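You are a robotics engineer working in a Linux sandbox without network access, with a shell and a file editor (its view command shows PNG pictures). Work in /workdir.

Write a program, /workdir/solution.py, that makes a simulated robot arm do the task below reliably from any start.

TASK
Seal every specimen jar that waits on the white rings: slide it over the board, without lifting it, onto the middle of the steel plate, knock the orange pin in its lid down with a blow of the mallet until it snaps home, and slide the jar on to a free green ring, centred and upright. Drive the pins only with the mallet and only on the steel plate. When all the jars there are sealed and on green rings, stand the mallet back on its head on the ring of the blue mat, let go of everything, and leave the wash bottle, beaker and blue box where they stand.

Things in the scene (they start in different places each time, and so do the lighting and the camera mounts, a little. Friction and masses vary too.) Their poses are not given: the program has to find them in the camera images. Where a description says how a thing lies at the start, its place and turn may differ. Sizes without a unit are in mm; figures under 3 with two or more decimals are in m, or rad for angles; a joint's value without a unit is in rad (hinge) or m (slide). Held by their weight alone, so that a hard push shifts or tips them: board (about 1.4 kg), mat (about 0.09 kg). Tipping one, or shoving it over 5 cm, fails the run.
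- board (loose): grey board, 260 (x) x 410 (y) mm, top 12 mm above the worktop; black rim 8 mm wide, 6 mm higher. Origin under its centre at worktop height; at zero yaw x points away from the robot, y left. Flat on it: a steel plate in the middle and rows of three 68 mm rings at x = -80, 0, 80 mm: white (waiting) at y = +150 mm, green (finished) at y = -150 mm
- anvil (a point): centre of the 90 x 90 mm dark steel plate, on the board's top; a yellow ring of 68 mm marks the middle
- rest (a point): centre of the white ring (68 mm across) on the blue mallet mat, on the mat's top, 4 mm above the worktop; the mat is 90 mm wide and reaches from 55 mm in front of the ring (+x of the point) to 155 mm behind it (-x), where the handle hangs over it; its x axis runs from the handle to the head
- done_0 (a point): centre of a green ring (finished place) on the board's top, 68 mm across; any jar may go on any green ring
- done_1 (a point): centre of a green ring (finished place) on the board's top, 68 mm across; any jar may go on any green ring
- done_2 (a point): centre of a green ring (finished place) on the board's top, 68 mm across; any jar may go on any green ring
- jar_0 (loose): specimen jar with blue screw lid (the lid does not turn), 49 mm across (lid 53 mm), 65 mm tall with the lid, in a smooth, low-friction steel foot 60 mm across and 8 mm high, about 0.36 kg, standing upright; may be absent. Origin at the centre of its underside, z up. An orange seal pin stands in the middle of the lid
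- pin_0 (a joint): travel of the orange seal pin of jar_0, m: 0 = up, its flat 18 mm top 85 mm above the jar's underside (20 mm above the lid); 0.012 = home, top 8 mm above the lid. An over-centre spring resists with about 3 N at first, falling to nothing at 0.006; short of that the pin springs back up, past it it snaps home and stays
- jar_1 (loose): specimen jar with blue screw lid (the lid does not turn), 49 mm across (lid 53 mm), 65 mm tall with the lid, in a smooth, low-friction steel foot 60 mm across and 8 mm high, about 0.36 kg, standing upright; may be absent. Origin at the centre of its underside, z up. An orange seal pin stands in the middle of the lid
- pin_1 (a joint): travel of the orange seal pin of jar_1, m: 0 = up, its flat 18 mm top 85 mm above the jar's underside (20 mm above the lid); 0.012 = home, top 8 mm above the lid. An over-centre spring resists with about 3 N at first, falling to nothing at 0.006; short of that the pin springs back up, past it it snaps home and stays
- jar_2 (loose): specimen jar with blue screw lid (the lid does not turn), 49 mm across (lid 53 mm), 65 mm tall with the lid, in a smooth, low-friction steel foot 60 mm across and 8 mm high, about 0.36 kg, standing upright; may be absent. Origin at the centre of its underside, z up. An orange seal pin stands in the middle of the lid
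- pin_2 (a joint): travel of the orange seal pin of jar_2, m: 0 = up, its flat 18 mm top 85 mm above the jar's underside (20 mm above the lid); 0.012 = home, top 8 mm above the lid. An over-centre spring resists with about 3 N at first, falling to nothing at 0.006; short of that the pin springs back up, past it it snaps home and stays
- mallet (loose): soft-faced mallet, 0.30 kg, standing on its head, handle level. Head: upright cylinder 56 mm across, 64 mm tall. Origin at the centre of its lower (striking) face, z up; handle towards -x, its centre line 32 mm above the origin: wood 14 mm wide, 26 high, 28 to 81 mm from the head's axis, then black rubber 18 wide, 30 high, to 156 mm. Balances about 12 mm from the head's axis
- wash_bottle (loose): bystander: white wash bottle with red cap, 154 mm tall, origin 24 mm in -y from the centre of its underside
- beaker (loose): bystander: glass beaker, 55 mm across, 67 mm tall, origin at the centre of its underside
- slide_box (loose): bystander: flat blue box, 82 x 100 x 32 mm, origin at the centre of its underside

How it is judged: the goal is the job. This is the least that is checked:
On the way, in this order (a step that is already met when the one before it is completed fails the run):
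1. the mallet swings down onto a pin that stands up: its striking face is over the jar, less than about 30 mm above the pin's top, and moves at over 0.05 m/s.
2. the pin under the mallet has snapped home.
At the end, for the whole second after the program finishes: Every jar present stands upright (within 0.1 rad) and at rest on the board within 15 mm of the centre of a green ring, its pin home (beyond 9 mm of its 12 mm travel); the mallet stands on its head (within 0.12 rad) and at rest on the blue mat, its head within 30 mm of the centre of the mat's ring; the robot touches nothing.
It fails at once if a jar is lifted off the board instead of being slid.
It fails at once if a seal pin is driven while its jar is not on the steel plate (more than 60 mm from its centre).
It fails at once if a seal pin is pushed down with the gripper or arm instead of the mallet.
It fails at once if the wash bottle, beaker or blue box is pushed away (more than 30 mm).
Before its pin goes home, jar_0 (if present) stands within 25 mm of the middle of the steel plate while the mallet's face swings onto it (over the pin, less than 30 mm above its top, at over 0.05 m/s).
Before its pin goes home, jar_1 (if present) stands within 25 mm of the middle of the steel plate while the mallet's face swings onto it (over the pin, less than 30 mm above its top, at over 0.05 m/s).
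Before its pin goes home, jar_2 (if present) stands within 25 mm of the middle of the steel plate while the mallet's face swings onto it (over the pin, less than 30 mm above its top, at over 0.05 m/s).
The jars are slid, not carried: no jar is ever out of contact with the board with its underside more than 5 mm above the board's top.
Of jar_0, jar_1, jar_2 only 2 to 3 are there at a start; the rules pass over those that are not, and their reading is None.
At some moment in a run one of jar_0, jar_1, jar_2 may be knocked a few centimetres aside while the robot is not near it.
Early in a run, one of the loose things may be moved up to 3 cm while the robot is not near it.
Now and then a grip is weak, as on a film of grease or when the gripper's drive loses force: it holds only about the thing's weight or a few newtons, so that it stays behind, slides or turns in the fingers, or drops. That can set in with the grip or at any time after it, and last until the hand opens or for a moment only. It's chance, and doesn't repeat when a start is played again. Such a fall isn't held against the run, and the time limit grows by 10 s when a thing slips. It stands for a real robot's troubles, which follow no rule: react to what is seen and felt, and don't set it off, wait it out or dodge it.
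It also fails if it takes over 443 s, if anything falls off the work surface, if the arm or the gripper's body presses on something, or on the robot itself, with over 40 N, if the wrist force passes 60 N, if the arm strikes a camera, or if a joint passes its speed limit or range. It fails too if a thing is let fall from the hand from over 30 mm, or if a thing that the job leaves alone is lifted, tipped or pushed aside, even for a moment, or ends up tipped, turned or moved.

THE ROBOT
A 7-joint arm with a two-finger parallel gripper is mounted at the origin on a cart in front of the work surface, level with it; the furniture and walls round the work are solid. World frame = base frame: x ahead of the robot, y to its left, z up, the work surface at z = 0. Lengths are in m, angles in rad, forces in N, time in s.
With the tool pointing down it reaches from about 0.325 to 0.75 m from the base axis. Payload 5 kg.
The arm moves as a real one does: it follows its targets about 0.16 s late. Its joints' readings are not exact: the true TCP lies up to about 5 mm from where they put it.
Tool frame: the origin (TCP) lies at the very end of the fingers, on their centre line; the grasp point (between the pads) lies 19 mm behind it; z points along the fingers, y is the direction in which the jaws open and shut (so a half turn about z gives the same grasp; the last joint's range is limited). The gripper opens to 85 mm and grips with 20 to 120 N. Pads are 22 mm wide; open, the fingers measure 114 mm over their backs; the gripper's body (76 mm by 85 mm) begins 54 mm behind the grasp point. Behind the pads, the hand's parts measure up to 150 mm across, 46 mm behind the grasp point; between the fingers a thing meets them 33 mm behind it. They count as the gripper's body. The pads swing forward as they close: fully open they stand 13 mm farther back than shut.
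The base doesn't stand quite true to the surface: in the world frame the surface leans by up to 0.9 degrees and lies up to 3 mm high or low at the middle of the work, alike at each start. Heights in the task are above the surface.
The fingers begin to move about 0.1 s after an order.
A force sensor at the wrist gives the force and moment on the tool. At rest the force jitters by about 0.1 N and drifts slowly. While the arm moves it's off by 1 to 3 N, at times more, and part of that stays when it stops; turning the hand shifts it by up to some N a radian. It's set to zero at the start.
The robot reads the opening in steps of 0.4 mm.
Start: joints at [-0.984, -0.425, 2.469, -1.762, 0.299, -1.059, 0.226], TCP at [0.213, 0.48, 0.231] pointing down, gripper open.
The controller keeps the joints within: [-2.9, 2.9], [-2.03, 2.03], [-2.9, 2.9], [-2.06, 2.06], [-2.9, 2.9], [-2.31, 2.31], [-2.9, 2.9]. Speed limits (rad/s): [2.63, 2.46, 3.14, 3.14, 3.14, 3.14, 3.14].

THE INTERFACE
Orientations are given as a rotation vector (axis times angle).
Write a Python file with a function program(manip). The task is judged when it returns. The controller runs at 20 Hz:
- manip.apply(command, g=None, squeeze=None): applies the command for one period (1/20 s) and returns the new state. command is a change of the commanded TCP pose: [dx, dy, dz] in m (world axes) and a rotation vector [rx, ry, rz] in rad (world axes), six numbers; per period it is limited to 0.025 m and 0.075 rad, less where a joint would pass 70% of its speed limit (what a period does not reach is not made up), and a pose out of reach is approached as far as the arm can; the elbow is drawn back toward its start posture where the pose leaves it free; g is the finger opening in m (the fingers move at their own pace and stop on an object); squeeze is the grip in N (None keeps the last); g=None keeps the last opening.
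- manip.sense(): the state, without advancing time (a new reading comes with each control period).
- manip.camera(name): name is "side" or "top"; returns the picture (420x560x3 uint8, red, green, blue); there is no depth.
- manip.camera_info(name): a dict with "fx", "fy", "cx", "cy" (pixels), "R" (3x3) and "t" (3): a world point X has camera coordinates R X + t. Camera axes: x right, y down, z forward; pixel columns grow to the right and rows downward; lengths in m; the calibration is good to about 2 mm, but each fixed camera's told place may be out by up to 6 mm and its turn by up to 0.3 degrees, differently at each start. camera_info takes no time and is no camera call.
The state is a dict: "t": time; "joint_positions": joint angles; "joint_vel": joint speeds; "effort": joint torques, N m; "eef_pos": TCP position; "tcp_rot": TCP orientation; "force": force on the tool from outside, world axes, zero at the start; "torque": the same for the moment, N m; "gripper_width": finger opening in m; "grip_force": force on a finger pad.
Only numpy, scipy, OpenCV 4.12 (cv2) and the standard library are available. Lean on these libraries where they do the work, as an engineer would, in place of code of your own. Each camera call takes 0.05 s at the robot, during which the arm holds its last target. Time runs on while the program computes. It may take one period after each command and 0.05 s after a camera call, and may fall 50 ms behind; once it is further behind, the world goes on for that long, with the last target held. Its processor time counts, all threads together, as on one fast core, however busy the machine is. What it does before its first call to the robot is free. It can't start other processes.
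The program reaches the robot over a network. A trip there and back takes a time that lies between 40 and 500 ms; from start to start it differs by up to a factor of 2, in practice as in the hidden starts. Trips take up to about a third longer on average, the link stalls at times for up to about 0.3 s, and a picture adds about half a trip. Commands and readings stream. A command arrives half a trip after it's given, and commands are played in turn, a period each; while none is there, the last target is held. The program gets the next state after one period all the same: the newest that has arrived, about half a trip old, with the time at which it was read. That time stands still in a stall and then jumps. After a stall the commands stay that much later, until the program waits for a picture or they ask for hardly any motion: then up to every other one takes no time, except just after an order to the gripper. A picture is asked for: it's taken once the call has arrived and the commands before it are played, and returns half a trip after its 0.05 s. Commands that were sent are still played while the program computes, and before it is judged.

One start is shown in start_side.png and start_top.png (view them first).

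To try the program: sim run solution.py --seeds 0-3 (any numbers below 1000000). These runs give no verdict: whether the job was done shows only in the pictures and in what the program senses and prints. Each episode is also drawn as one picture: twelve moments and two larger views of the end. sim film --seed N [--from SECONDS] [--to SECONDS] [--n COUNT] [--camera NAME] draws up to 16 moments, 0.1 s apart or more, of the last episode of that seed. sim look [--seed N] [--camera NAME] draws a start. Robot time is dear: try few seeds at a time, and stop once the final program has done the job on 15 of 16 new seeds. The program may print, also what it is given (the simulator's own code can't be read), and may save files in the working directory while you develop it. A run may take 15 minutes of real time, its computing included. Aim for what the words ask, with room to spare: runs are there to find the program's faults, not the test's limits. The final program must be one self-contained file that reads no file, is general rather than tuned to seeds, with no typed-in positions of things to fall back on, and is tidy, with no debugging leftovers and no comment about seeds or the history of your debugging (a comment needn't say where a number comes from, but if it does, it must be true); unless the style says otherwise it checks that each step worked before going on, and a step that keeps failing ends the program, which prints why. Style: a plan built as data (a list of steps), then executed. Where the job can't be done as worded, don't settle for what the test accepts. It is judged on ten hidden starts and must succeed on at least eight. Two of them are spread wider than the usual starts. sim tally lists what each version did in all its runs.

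View /workdir/start_side.png

View /workdir/start_top.png

```bash
cd /workdir; ls -la; sim --help; sim run --help; sim look --help; sim film --help; python3 -c "import cv2,scipy,numpy;print(cv2.__version__,scipy.__version__,numpy.__version__)"; nproc
```

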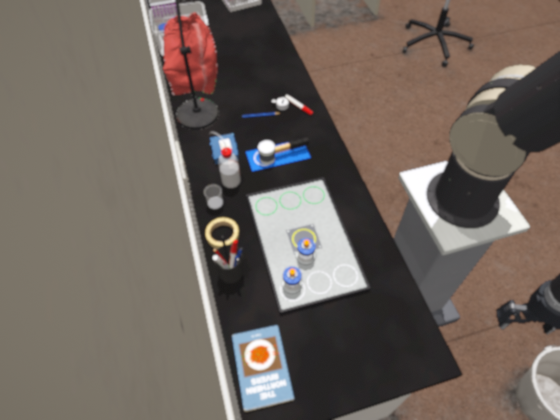

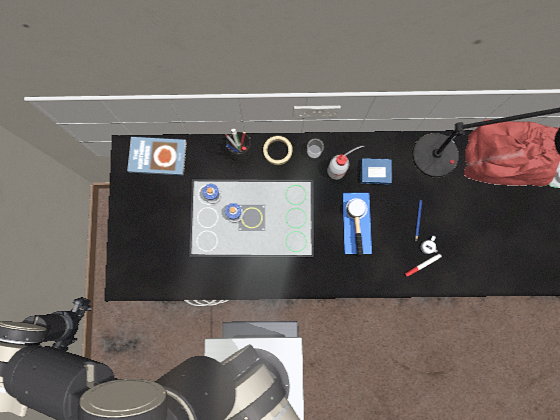

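```text
total 636
drwxr-xr-x  3 agent agent   4096 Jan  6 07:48 .
drwxr-xr-x 23 root  root    4096 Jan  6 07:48 ..
drwxr-xr-x  2 agent agent   4096 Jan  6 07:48 pics
-rw-r--r--  1 agent agent 251364 Jan  1  1970 start_side.png
-rw-r--r--  1 agent agent 382454 Jan  1  1970 start_top.png
usage: sim [-h] {run,look,film,tally} ...

positional arguments:
  {run,look,film,tally}

options:
  -h, --help            show this help message and exit
usage: sim run [-h] [--seeds SEEDS] [--film] program

positional arguments:
  program

options:
  -h, --help     show this help message and exit
  --seeds SEEDS
  --film
usage: sim look [-h] [--seed SEED] [--camera CAMERA]

options:
  -h, --help       show this help message and exit
  --seed SEED
  --camera CAMERA
usage: sim film [-h] [--seed SEED] [--from START] [--to STOP] [--n N]
                [--camera CAMERA]

options:
  -h, --help       show this help message and exit
  --seed SEED
  --from START
  --to STOP
  --n N
  --camera CAMERA
4.12.0 1.16.1 2.3.5
4
```

```bash
cd /workdir; for s in 0 1 2 3 4 5; do sim look --seed $s --camera top; sim look --seed $s --camera side; done; ls pics; sim tally
```

```text
picture: /workdir/pics/look_1.png
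picture: /workdir/pics/look_2.png
picture: /workdir/pics/look_3.png
picture: /workdir/pics/look_4.png
picture: /workdir/pics/look_5.png
picture: /workdir/pics/look_6.png
picture: /workdir/pics/look_7.png
picture: /workdir/pics/look_8.png
picture: /workdir/pics/look_9.png
picture: /workdir/pics/look_10.png
picture: /workdir/pics/look_11.png
picture: /workdir/pics/look_12.png
look_1.png
look_10.png
look_11.png
look_12.png
look_2.png
look_3.png
look_4.png
look_5.png
look_6.png
look_7.png
look_8.png
look_9.png
no runs yet
```

```bash
cd /workdir; mkdir -p dev; python3 -c "
import cv2,numpy as np
ims=[cv2.imread(f'pics/look_{i}.png') for i in range(1,13)]
print(ims[0].shape)
cv2.imwrite('dev/tops.png',np.vstack([np.hstack(ims[0:6:2]),np.hstack(ims[6:12:2])]))
cv2.imwrite('dev/sides.png',np.vstack([np.hstack(ims[1:6:2]),np.hstack(ims[7:12:2])]))
a=cv2.imread('start_top.png')[130:280,170:400];b=cv2.imread('start_side.png')[120:320,190:390]
cv2.imwrite('dev/a.png',cv2.resize(a,None,fx=6,fy=6,interpolation=cv2.INTER_CUBIC))
cv2.imwrite('dev/b.png',cv2.resize(b,None,fx=5,fy=5,interpolation=cv2.INTER_CUBIC))
"
```

View /workdir/dev/tops.png

View /workdir/dev/sides.png

View /workdir/dev/a.png

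View /workdir/dev/b.png

```text
(420, 560, 3)
```

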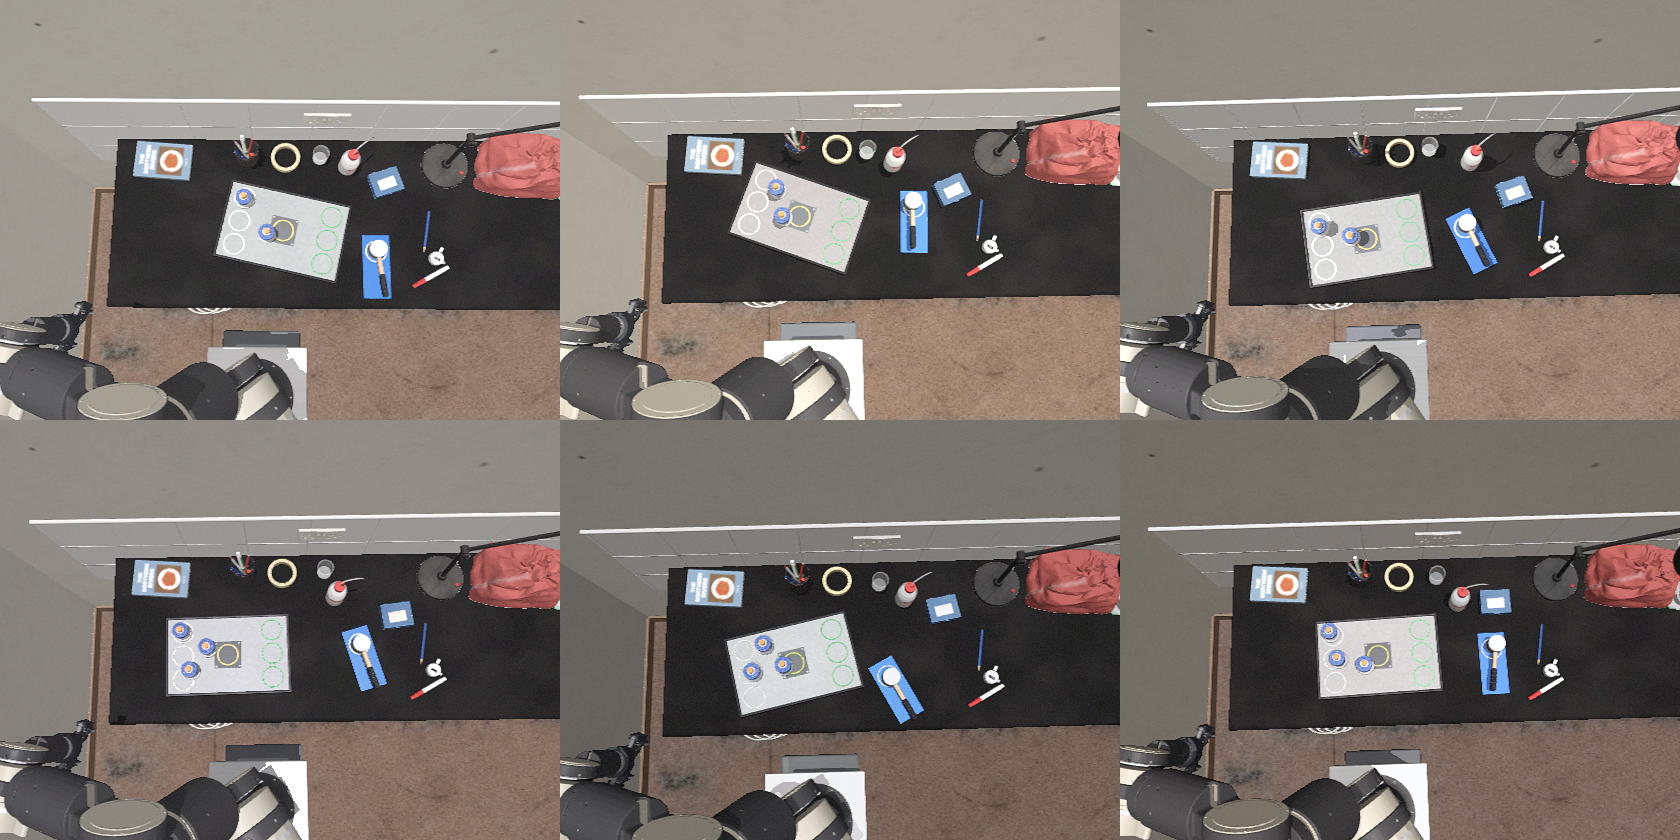

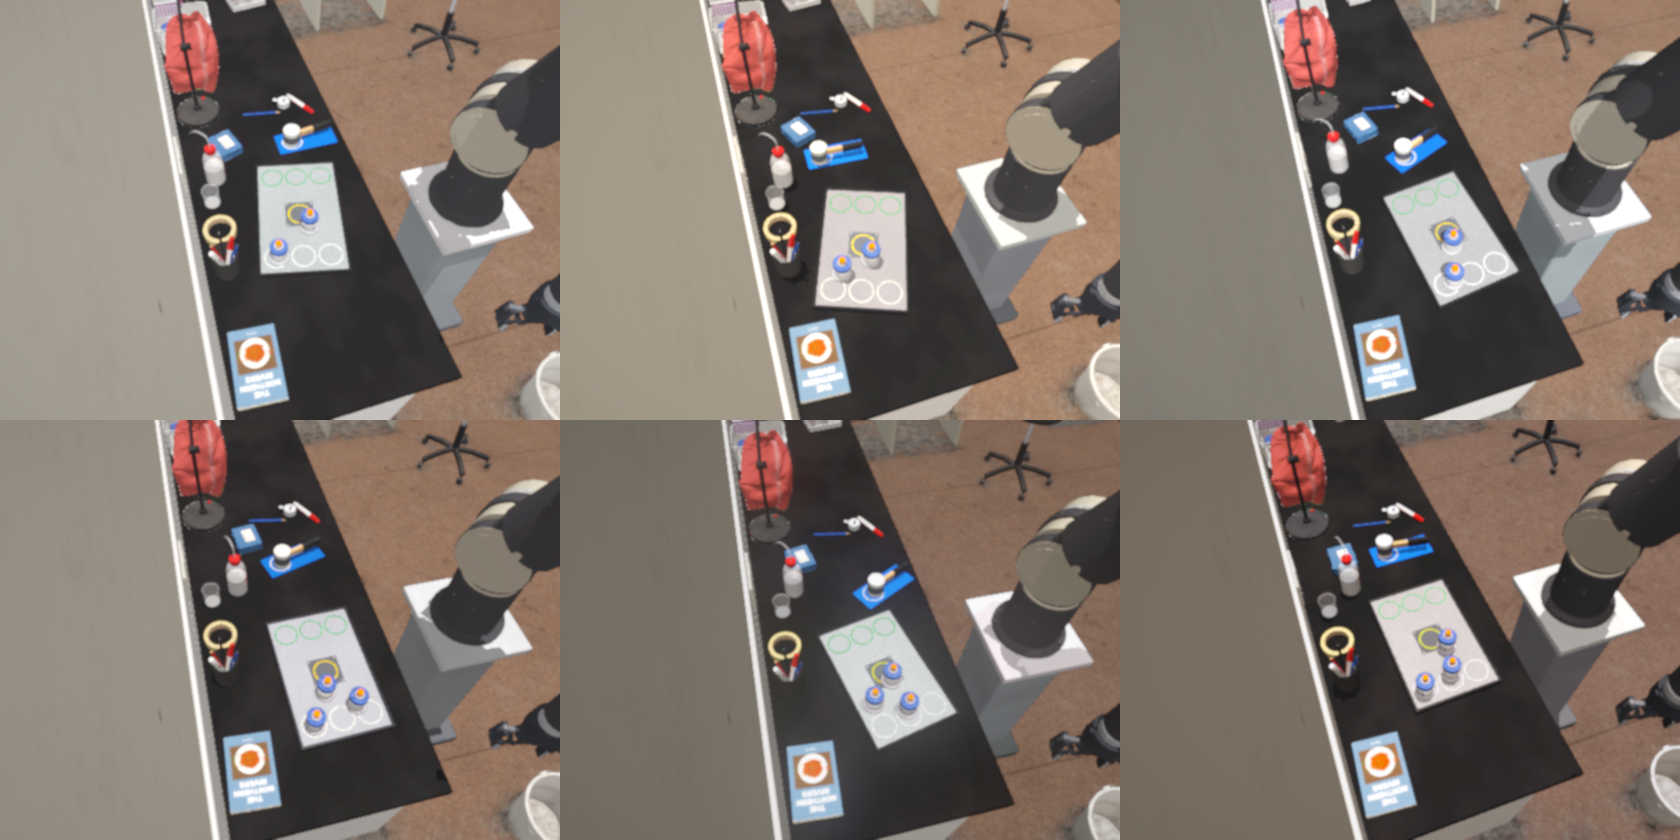

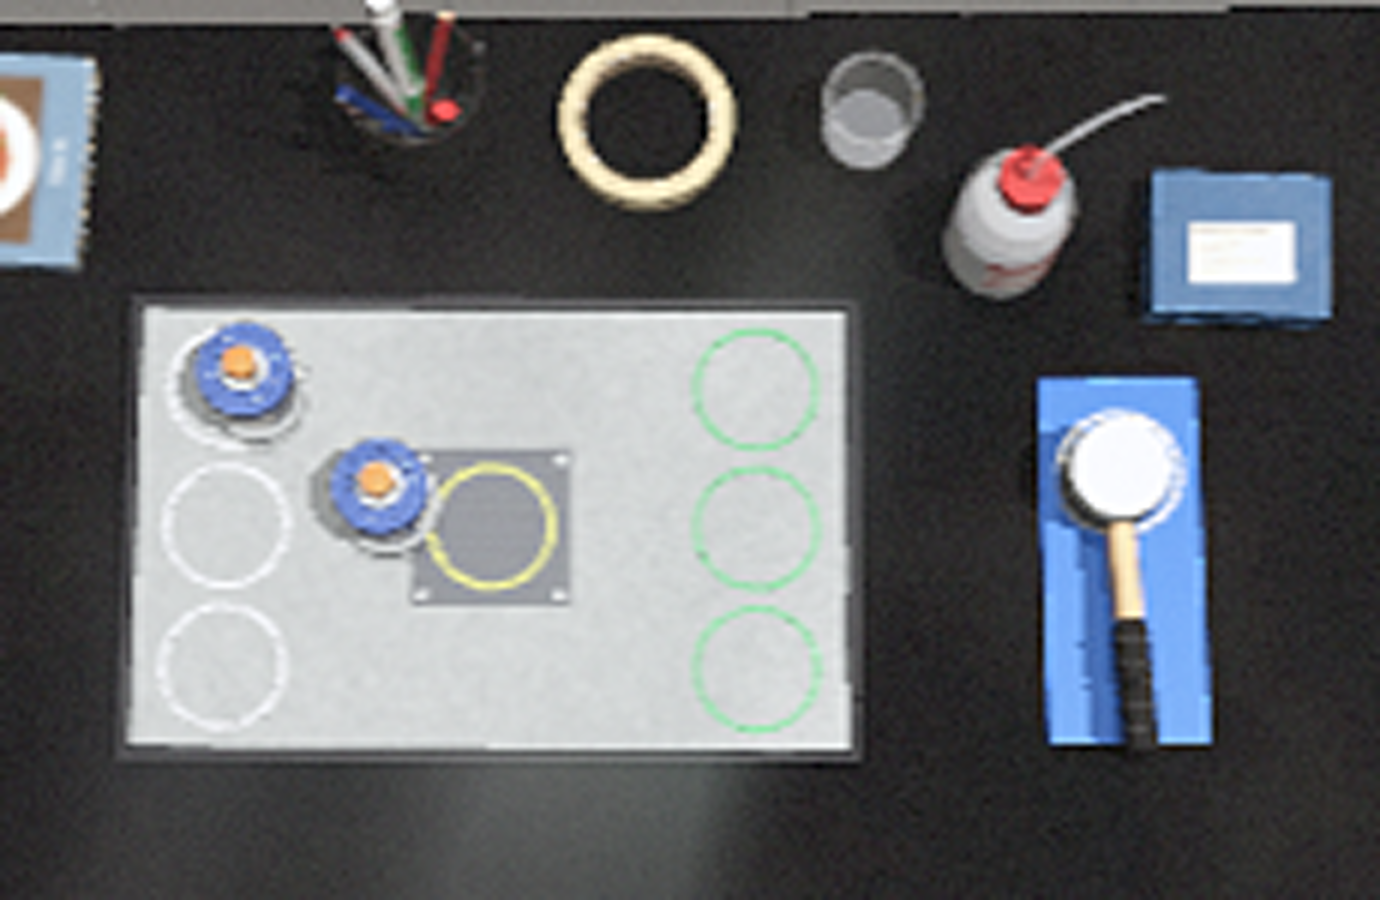

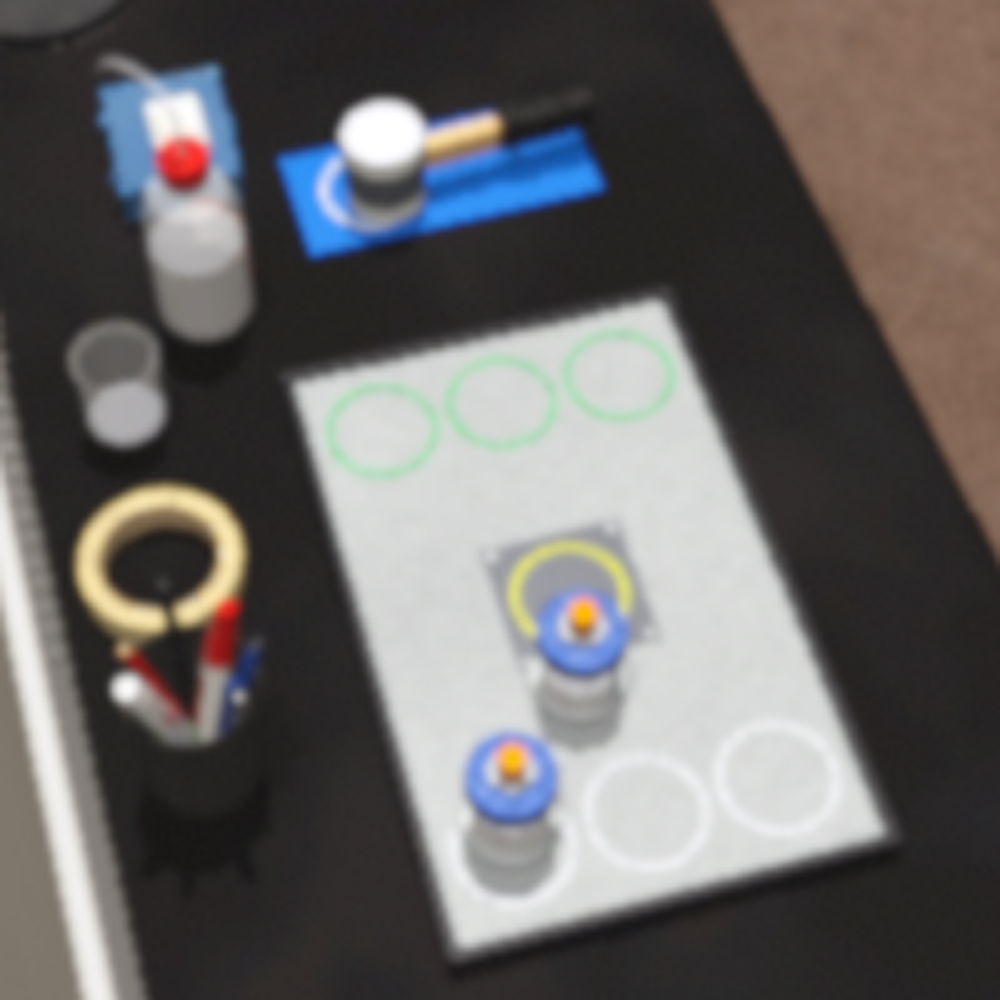

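```bash
cd /workdir; mkdir -p dev/data; cat > dev/probe1.py <<'E'
import numpy as np, pickle, time
from scipy.spatial.transform import Rotation as Ro
def program(m):
    out={'info':{c:m.camera_info(c) for c in('top','side')},'shots':[],'log':[]}
    s=m.sense(); print(s); print(out['info'])
    def shot():
        out['shots'].append((m.sense(),m.camera('top'),m.camera('side')))
    shot()
    p=np.array(s['eef_pos']);R=Ro.from_rotvec(s['tcp_rot'])
    def go(q,yaw,g=None):
        nonlocal p,R
        R1=Ro.from_euler('z',yaw)*Ro.from_euler('x',np.pi)
        d=np.array(q)-p; r=(R1*R.inv()).as_rotvec()
        n=int(max(np.linalg.norm(d)/0.01,np.linalg.norm(r)/0.03,4)*1.5)
        u=np.linspace(0,1,n+1);u=np.diff(3*u**2-2*u**3)
        for k in u: out['log'].append(m.apply(np.r_[d*k,r*k],g))
        for k in range(14): out['log'].append(m.apply(np.zeros(6),g))
        p=np.array(q,float);R=R1
        s=m.sense();print(q,yaw,s['t'],np.round(s['eef_pos']-p,4),np.round(s['joint_positions'],2),np.round(s['force'],2),np.round((Ro.from_rotvec(s['tcp_rot'])*R.inv()).as_rotvec(),3))
        shot()
    print(R.as_matrix())
    y0=np.arctan2(R.as_matrix()[1,0],R.as_matrix()[0,0]); print('yaw0',y0)
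    b=0 if abs(y0)<np.pi/2 else np.pi
    go([.40,.3,.23],b)
    go([.48,0.0,.17],b)
    go([.48,0.0,.17],b+1.4,0.0)
    go([.48,0.0,.17],b)
    go([.48,0.0,.17],b-1.4)
    go([.45,-.35,.2],b)
    go([.34,-.2,.2],b)
    go([.34,0,.2],b)
    pickle.dump(out,open('/workdir/dev/data/probe1.pkl','wb'))
E
sim run dev/probe1.py --seeds 0
```

```text
seed 0: stopped at 35.96 s: the arm or the gripper's body pressed on something with over 40 N (35.96 s)
  peaks (forces smoothed over 0.04 s; joint_speed as a share of its limit): {'wrist_N': 45.49, 'joint_speed': 0.78}
  printed:
    {'t': 0.0, 'joint_positions': array([-0.98440413, -0.42532762,  2.46955212, -1.7627008 ,  0.29894695,
           -1.05870153,  0.22580636]), 'joint_vel': array([-0.00156596, -0.00063619, -0.00136752,  0.00025353,  0.0005491 ,
            0.00182836,  0.00030911]), 'effort': array([ 8.02514614e-01,  5.49279990e+01, -1.11409726e+01,  2.32292012e+01,
           -1.42952155e+00, -6.15539125e-02,  1.68619434e-02]), 'eef_pos': array([0.21252017, 0.47975966, 0.23103857]), 'tcp_rot': array([ 2.63236782e+00,  1.71329199e+00, -5.54010835e-04]), 'force': array([0., 0., 0.]), 'torque': array([-0.00220189, -0.00142426, -0.00331199]), 'grip_force': 0.0, 'gripper_width': 0.085428}
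    {'top': {'fx': 512.7862942888072, 'fy': 512.7862942888072, 'cx': 271.9238752099368, 'cy': 206.46065268485077, 'R': array([[ 0.00260394, -0.99997591, -0.00643343],
           [-0.97867618, -0.00122698, -0.20540551],
           [ 0.20539267,  0.00683111, -0.97865581]]), 't': array([-0.04816896,  0.60289795,  1.61710731])}, 'side': {'fx': 443.1749328410575, 'fy': 443.1749328410575, 'cx': 282.77675184647217, 'cy': 205.25841581866212, 'R': array([[-0.96233552,  0.27139284, -0.01600867],
           [ 0.23172418,  0.78802988, -0.570362  ],
           [-0.14217686, -0.55258921, -0.82123743]]), 't': array([ 0.57993028, -0.03281471,  1.42243746])}}
    [[ 4.04875900e-01  9.14371637e-01  1.27557865e-04]
     [ 9.14371363e-01 -4.04875661e-01 -8.42705560e-04]
     [-7.18900987e-04  4.57826430e-04 -9.99999637e-01]]
    yaw0 1.1539531079333973
    [0.4, 0.3, 0.23] 0 4.4833 [-0.0007  0.0008  0.0003] [-1.32 -0.47  2.21 -1.85  0.43 -1.05  0.71] [ 2.36 -2.01 -0.38] [0.    0.    0.001]
    [0.48, 0.0, 0.17] 0 8.675 [-0.      0.0007  0.0004] [-2.04 -0.44  2.42 -2.    0.39 -0.84  0.16] [ 2.31 -2.26 -0.22] [ 0.    -0.001  0.001]
    [0.48, 0.0, 0.17] 1.4 14.125 [0.     0.0003 0.0002] [-2.28 -0.33  2.81 -2.    0.14 -0.84 -0.95] [-0.97  0.42  0.04] [ 0.001  0.    -0.   ]
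    [0.48, 0.0, 0.17] 0 19.45 [0.     0.0003 0.0003] [-2.02 -0.47  2.38 -1.99  0.43 -0.85  0.11] [ 2.18 -2.01 -0.11] [ 0.001 -0.001  0.   ]
    [0.48, 0.0, 0.17] -1.4 24.7583 [0.0001 0.0005 0.0004] [-1.96 -0.77  2.02 -1.92  0.84 -1.01  1.08] [ 0.04 -5.49  0.  ] [ 0.    -0.001  0.002]
    [0.45, -0.35, 0.2] 0 30.125 [-0.0005  0.0008 -0.0011] [-2.89 -0.64  2.42 -1.61  0.47 -1.06 -0.59] [ 2.2  -2.19  0.32] [-0.001  0.003 -0.002]
    [0.34, -0.2, 0.2] 0 33.35 [-0.0023 -0.0078 -0.0025] [-2.42 -1.11  1.56 -2.06  1.12 -1.36 -1.29] [ 3.53 -3.    0.01] [-0.019  0.024 -0.004]
seed 0 drawn, picture: /workdir/pics/film_1_0.png
1 run
```

View /workdir/pics/film_1_0.png

```bash
cd /workdir; ls dev/data; sim film --seed 0 --from 30 --to 36 --n 8 --camera side
```

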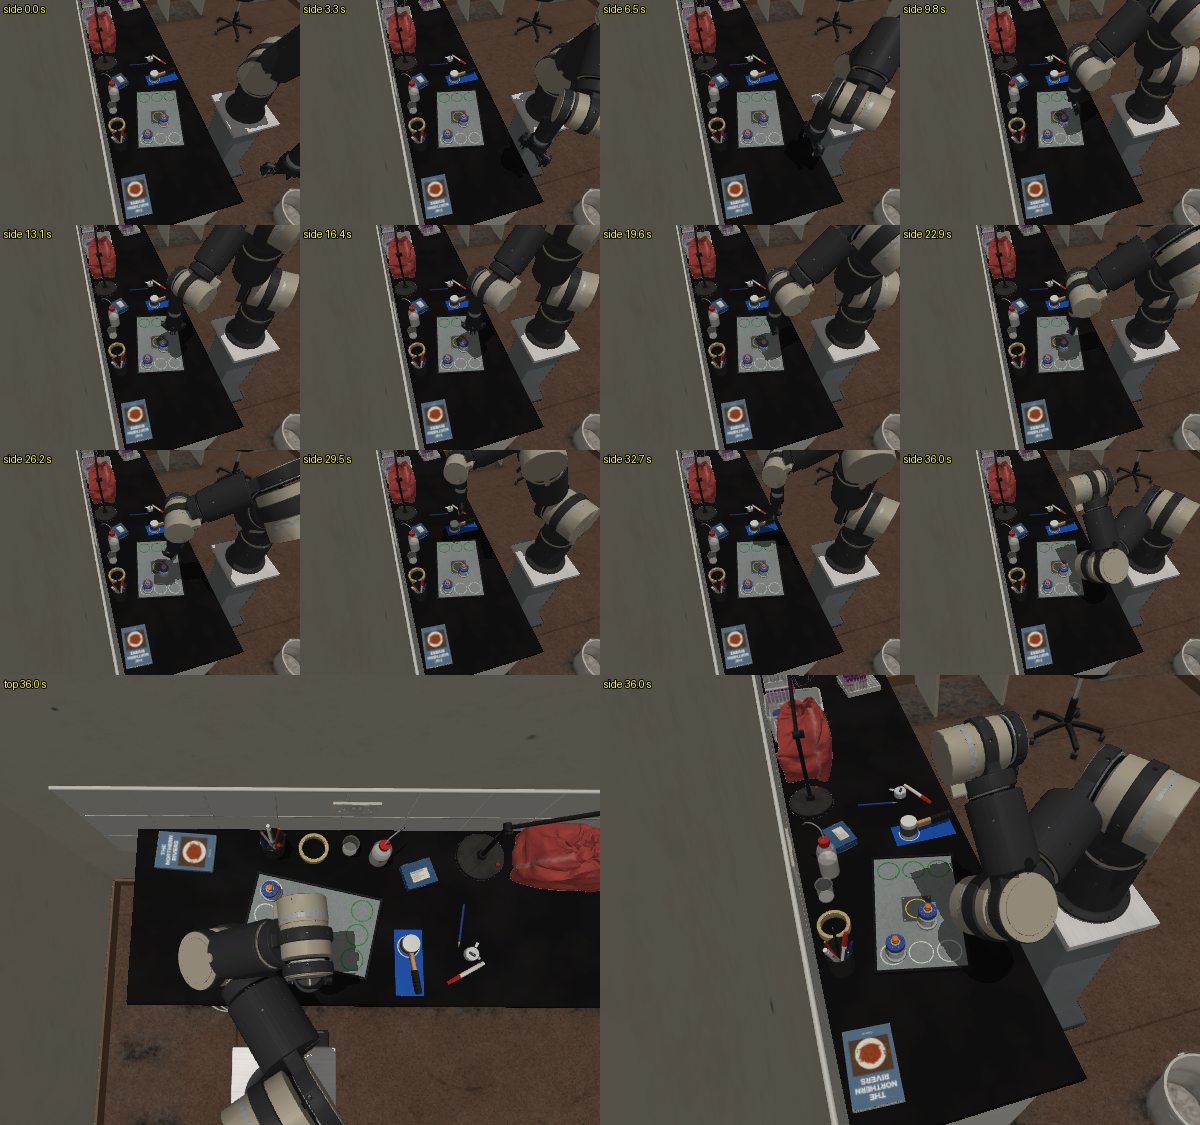

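```text
picture: /workdir/pics/part_0_0.png
```

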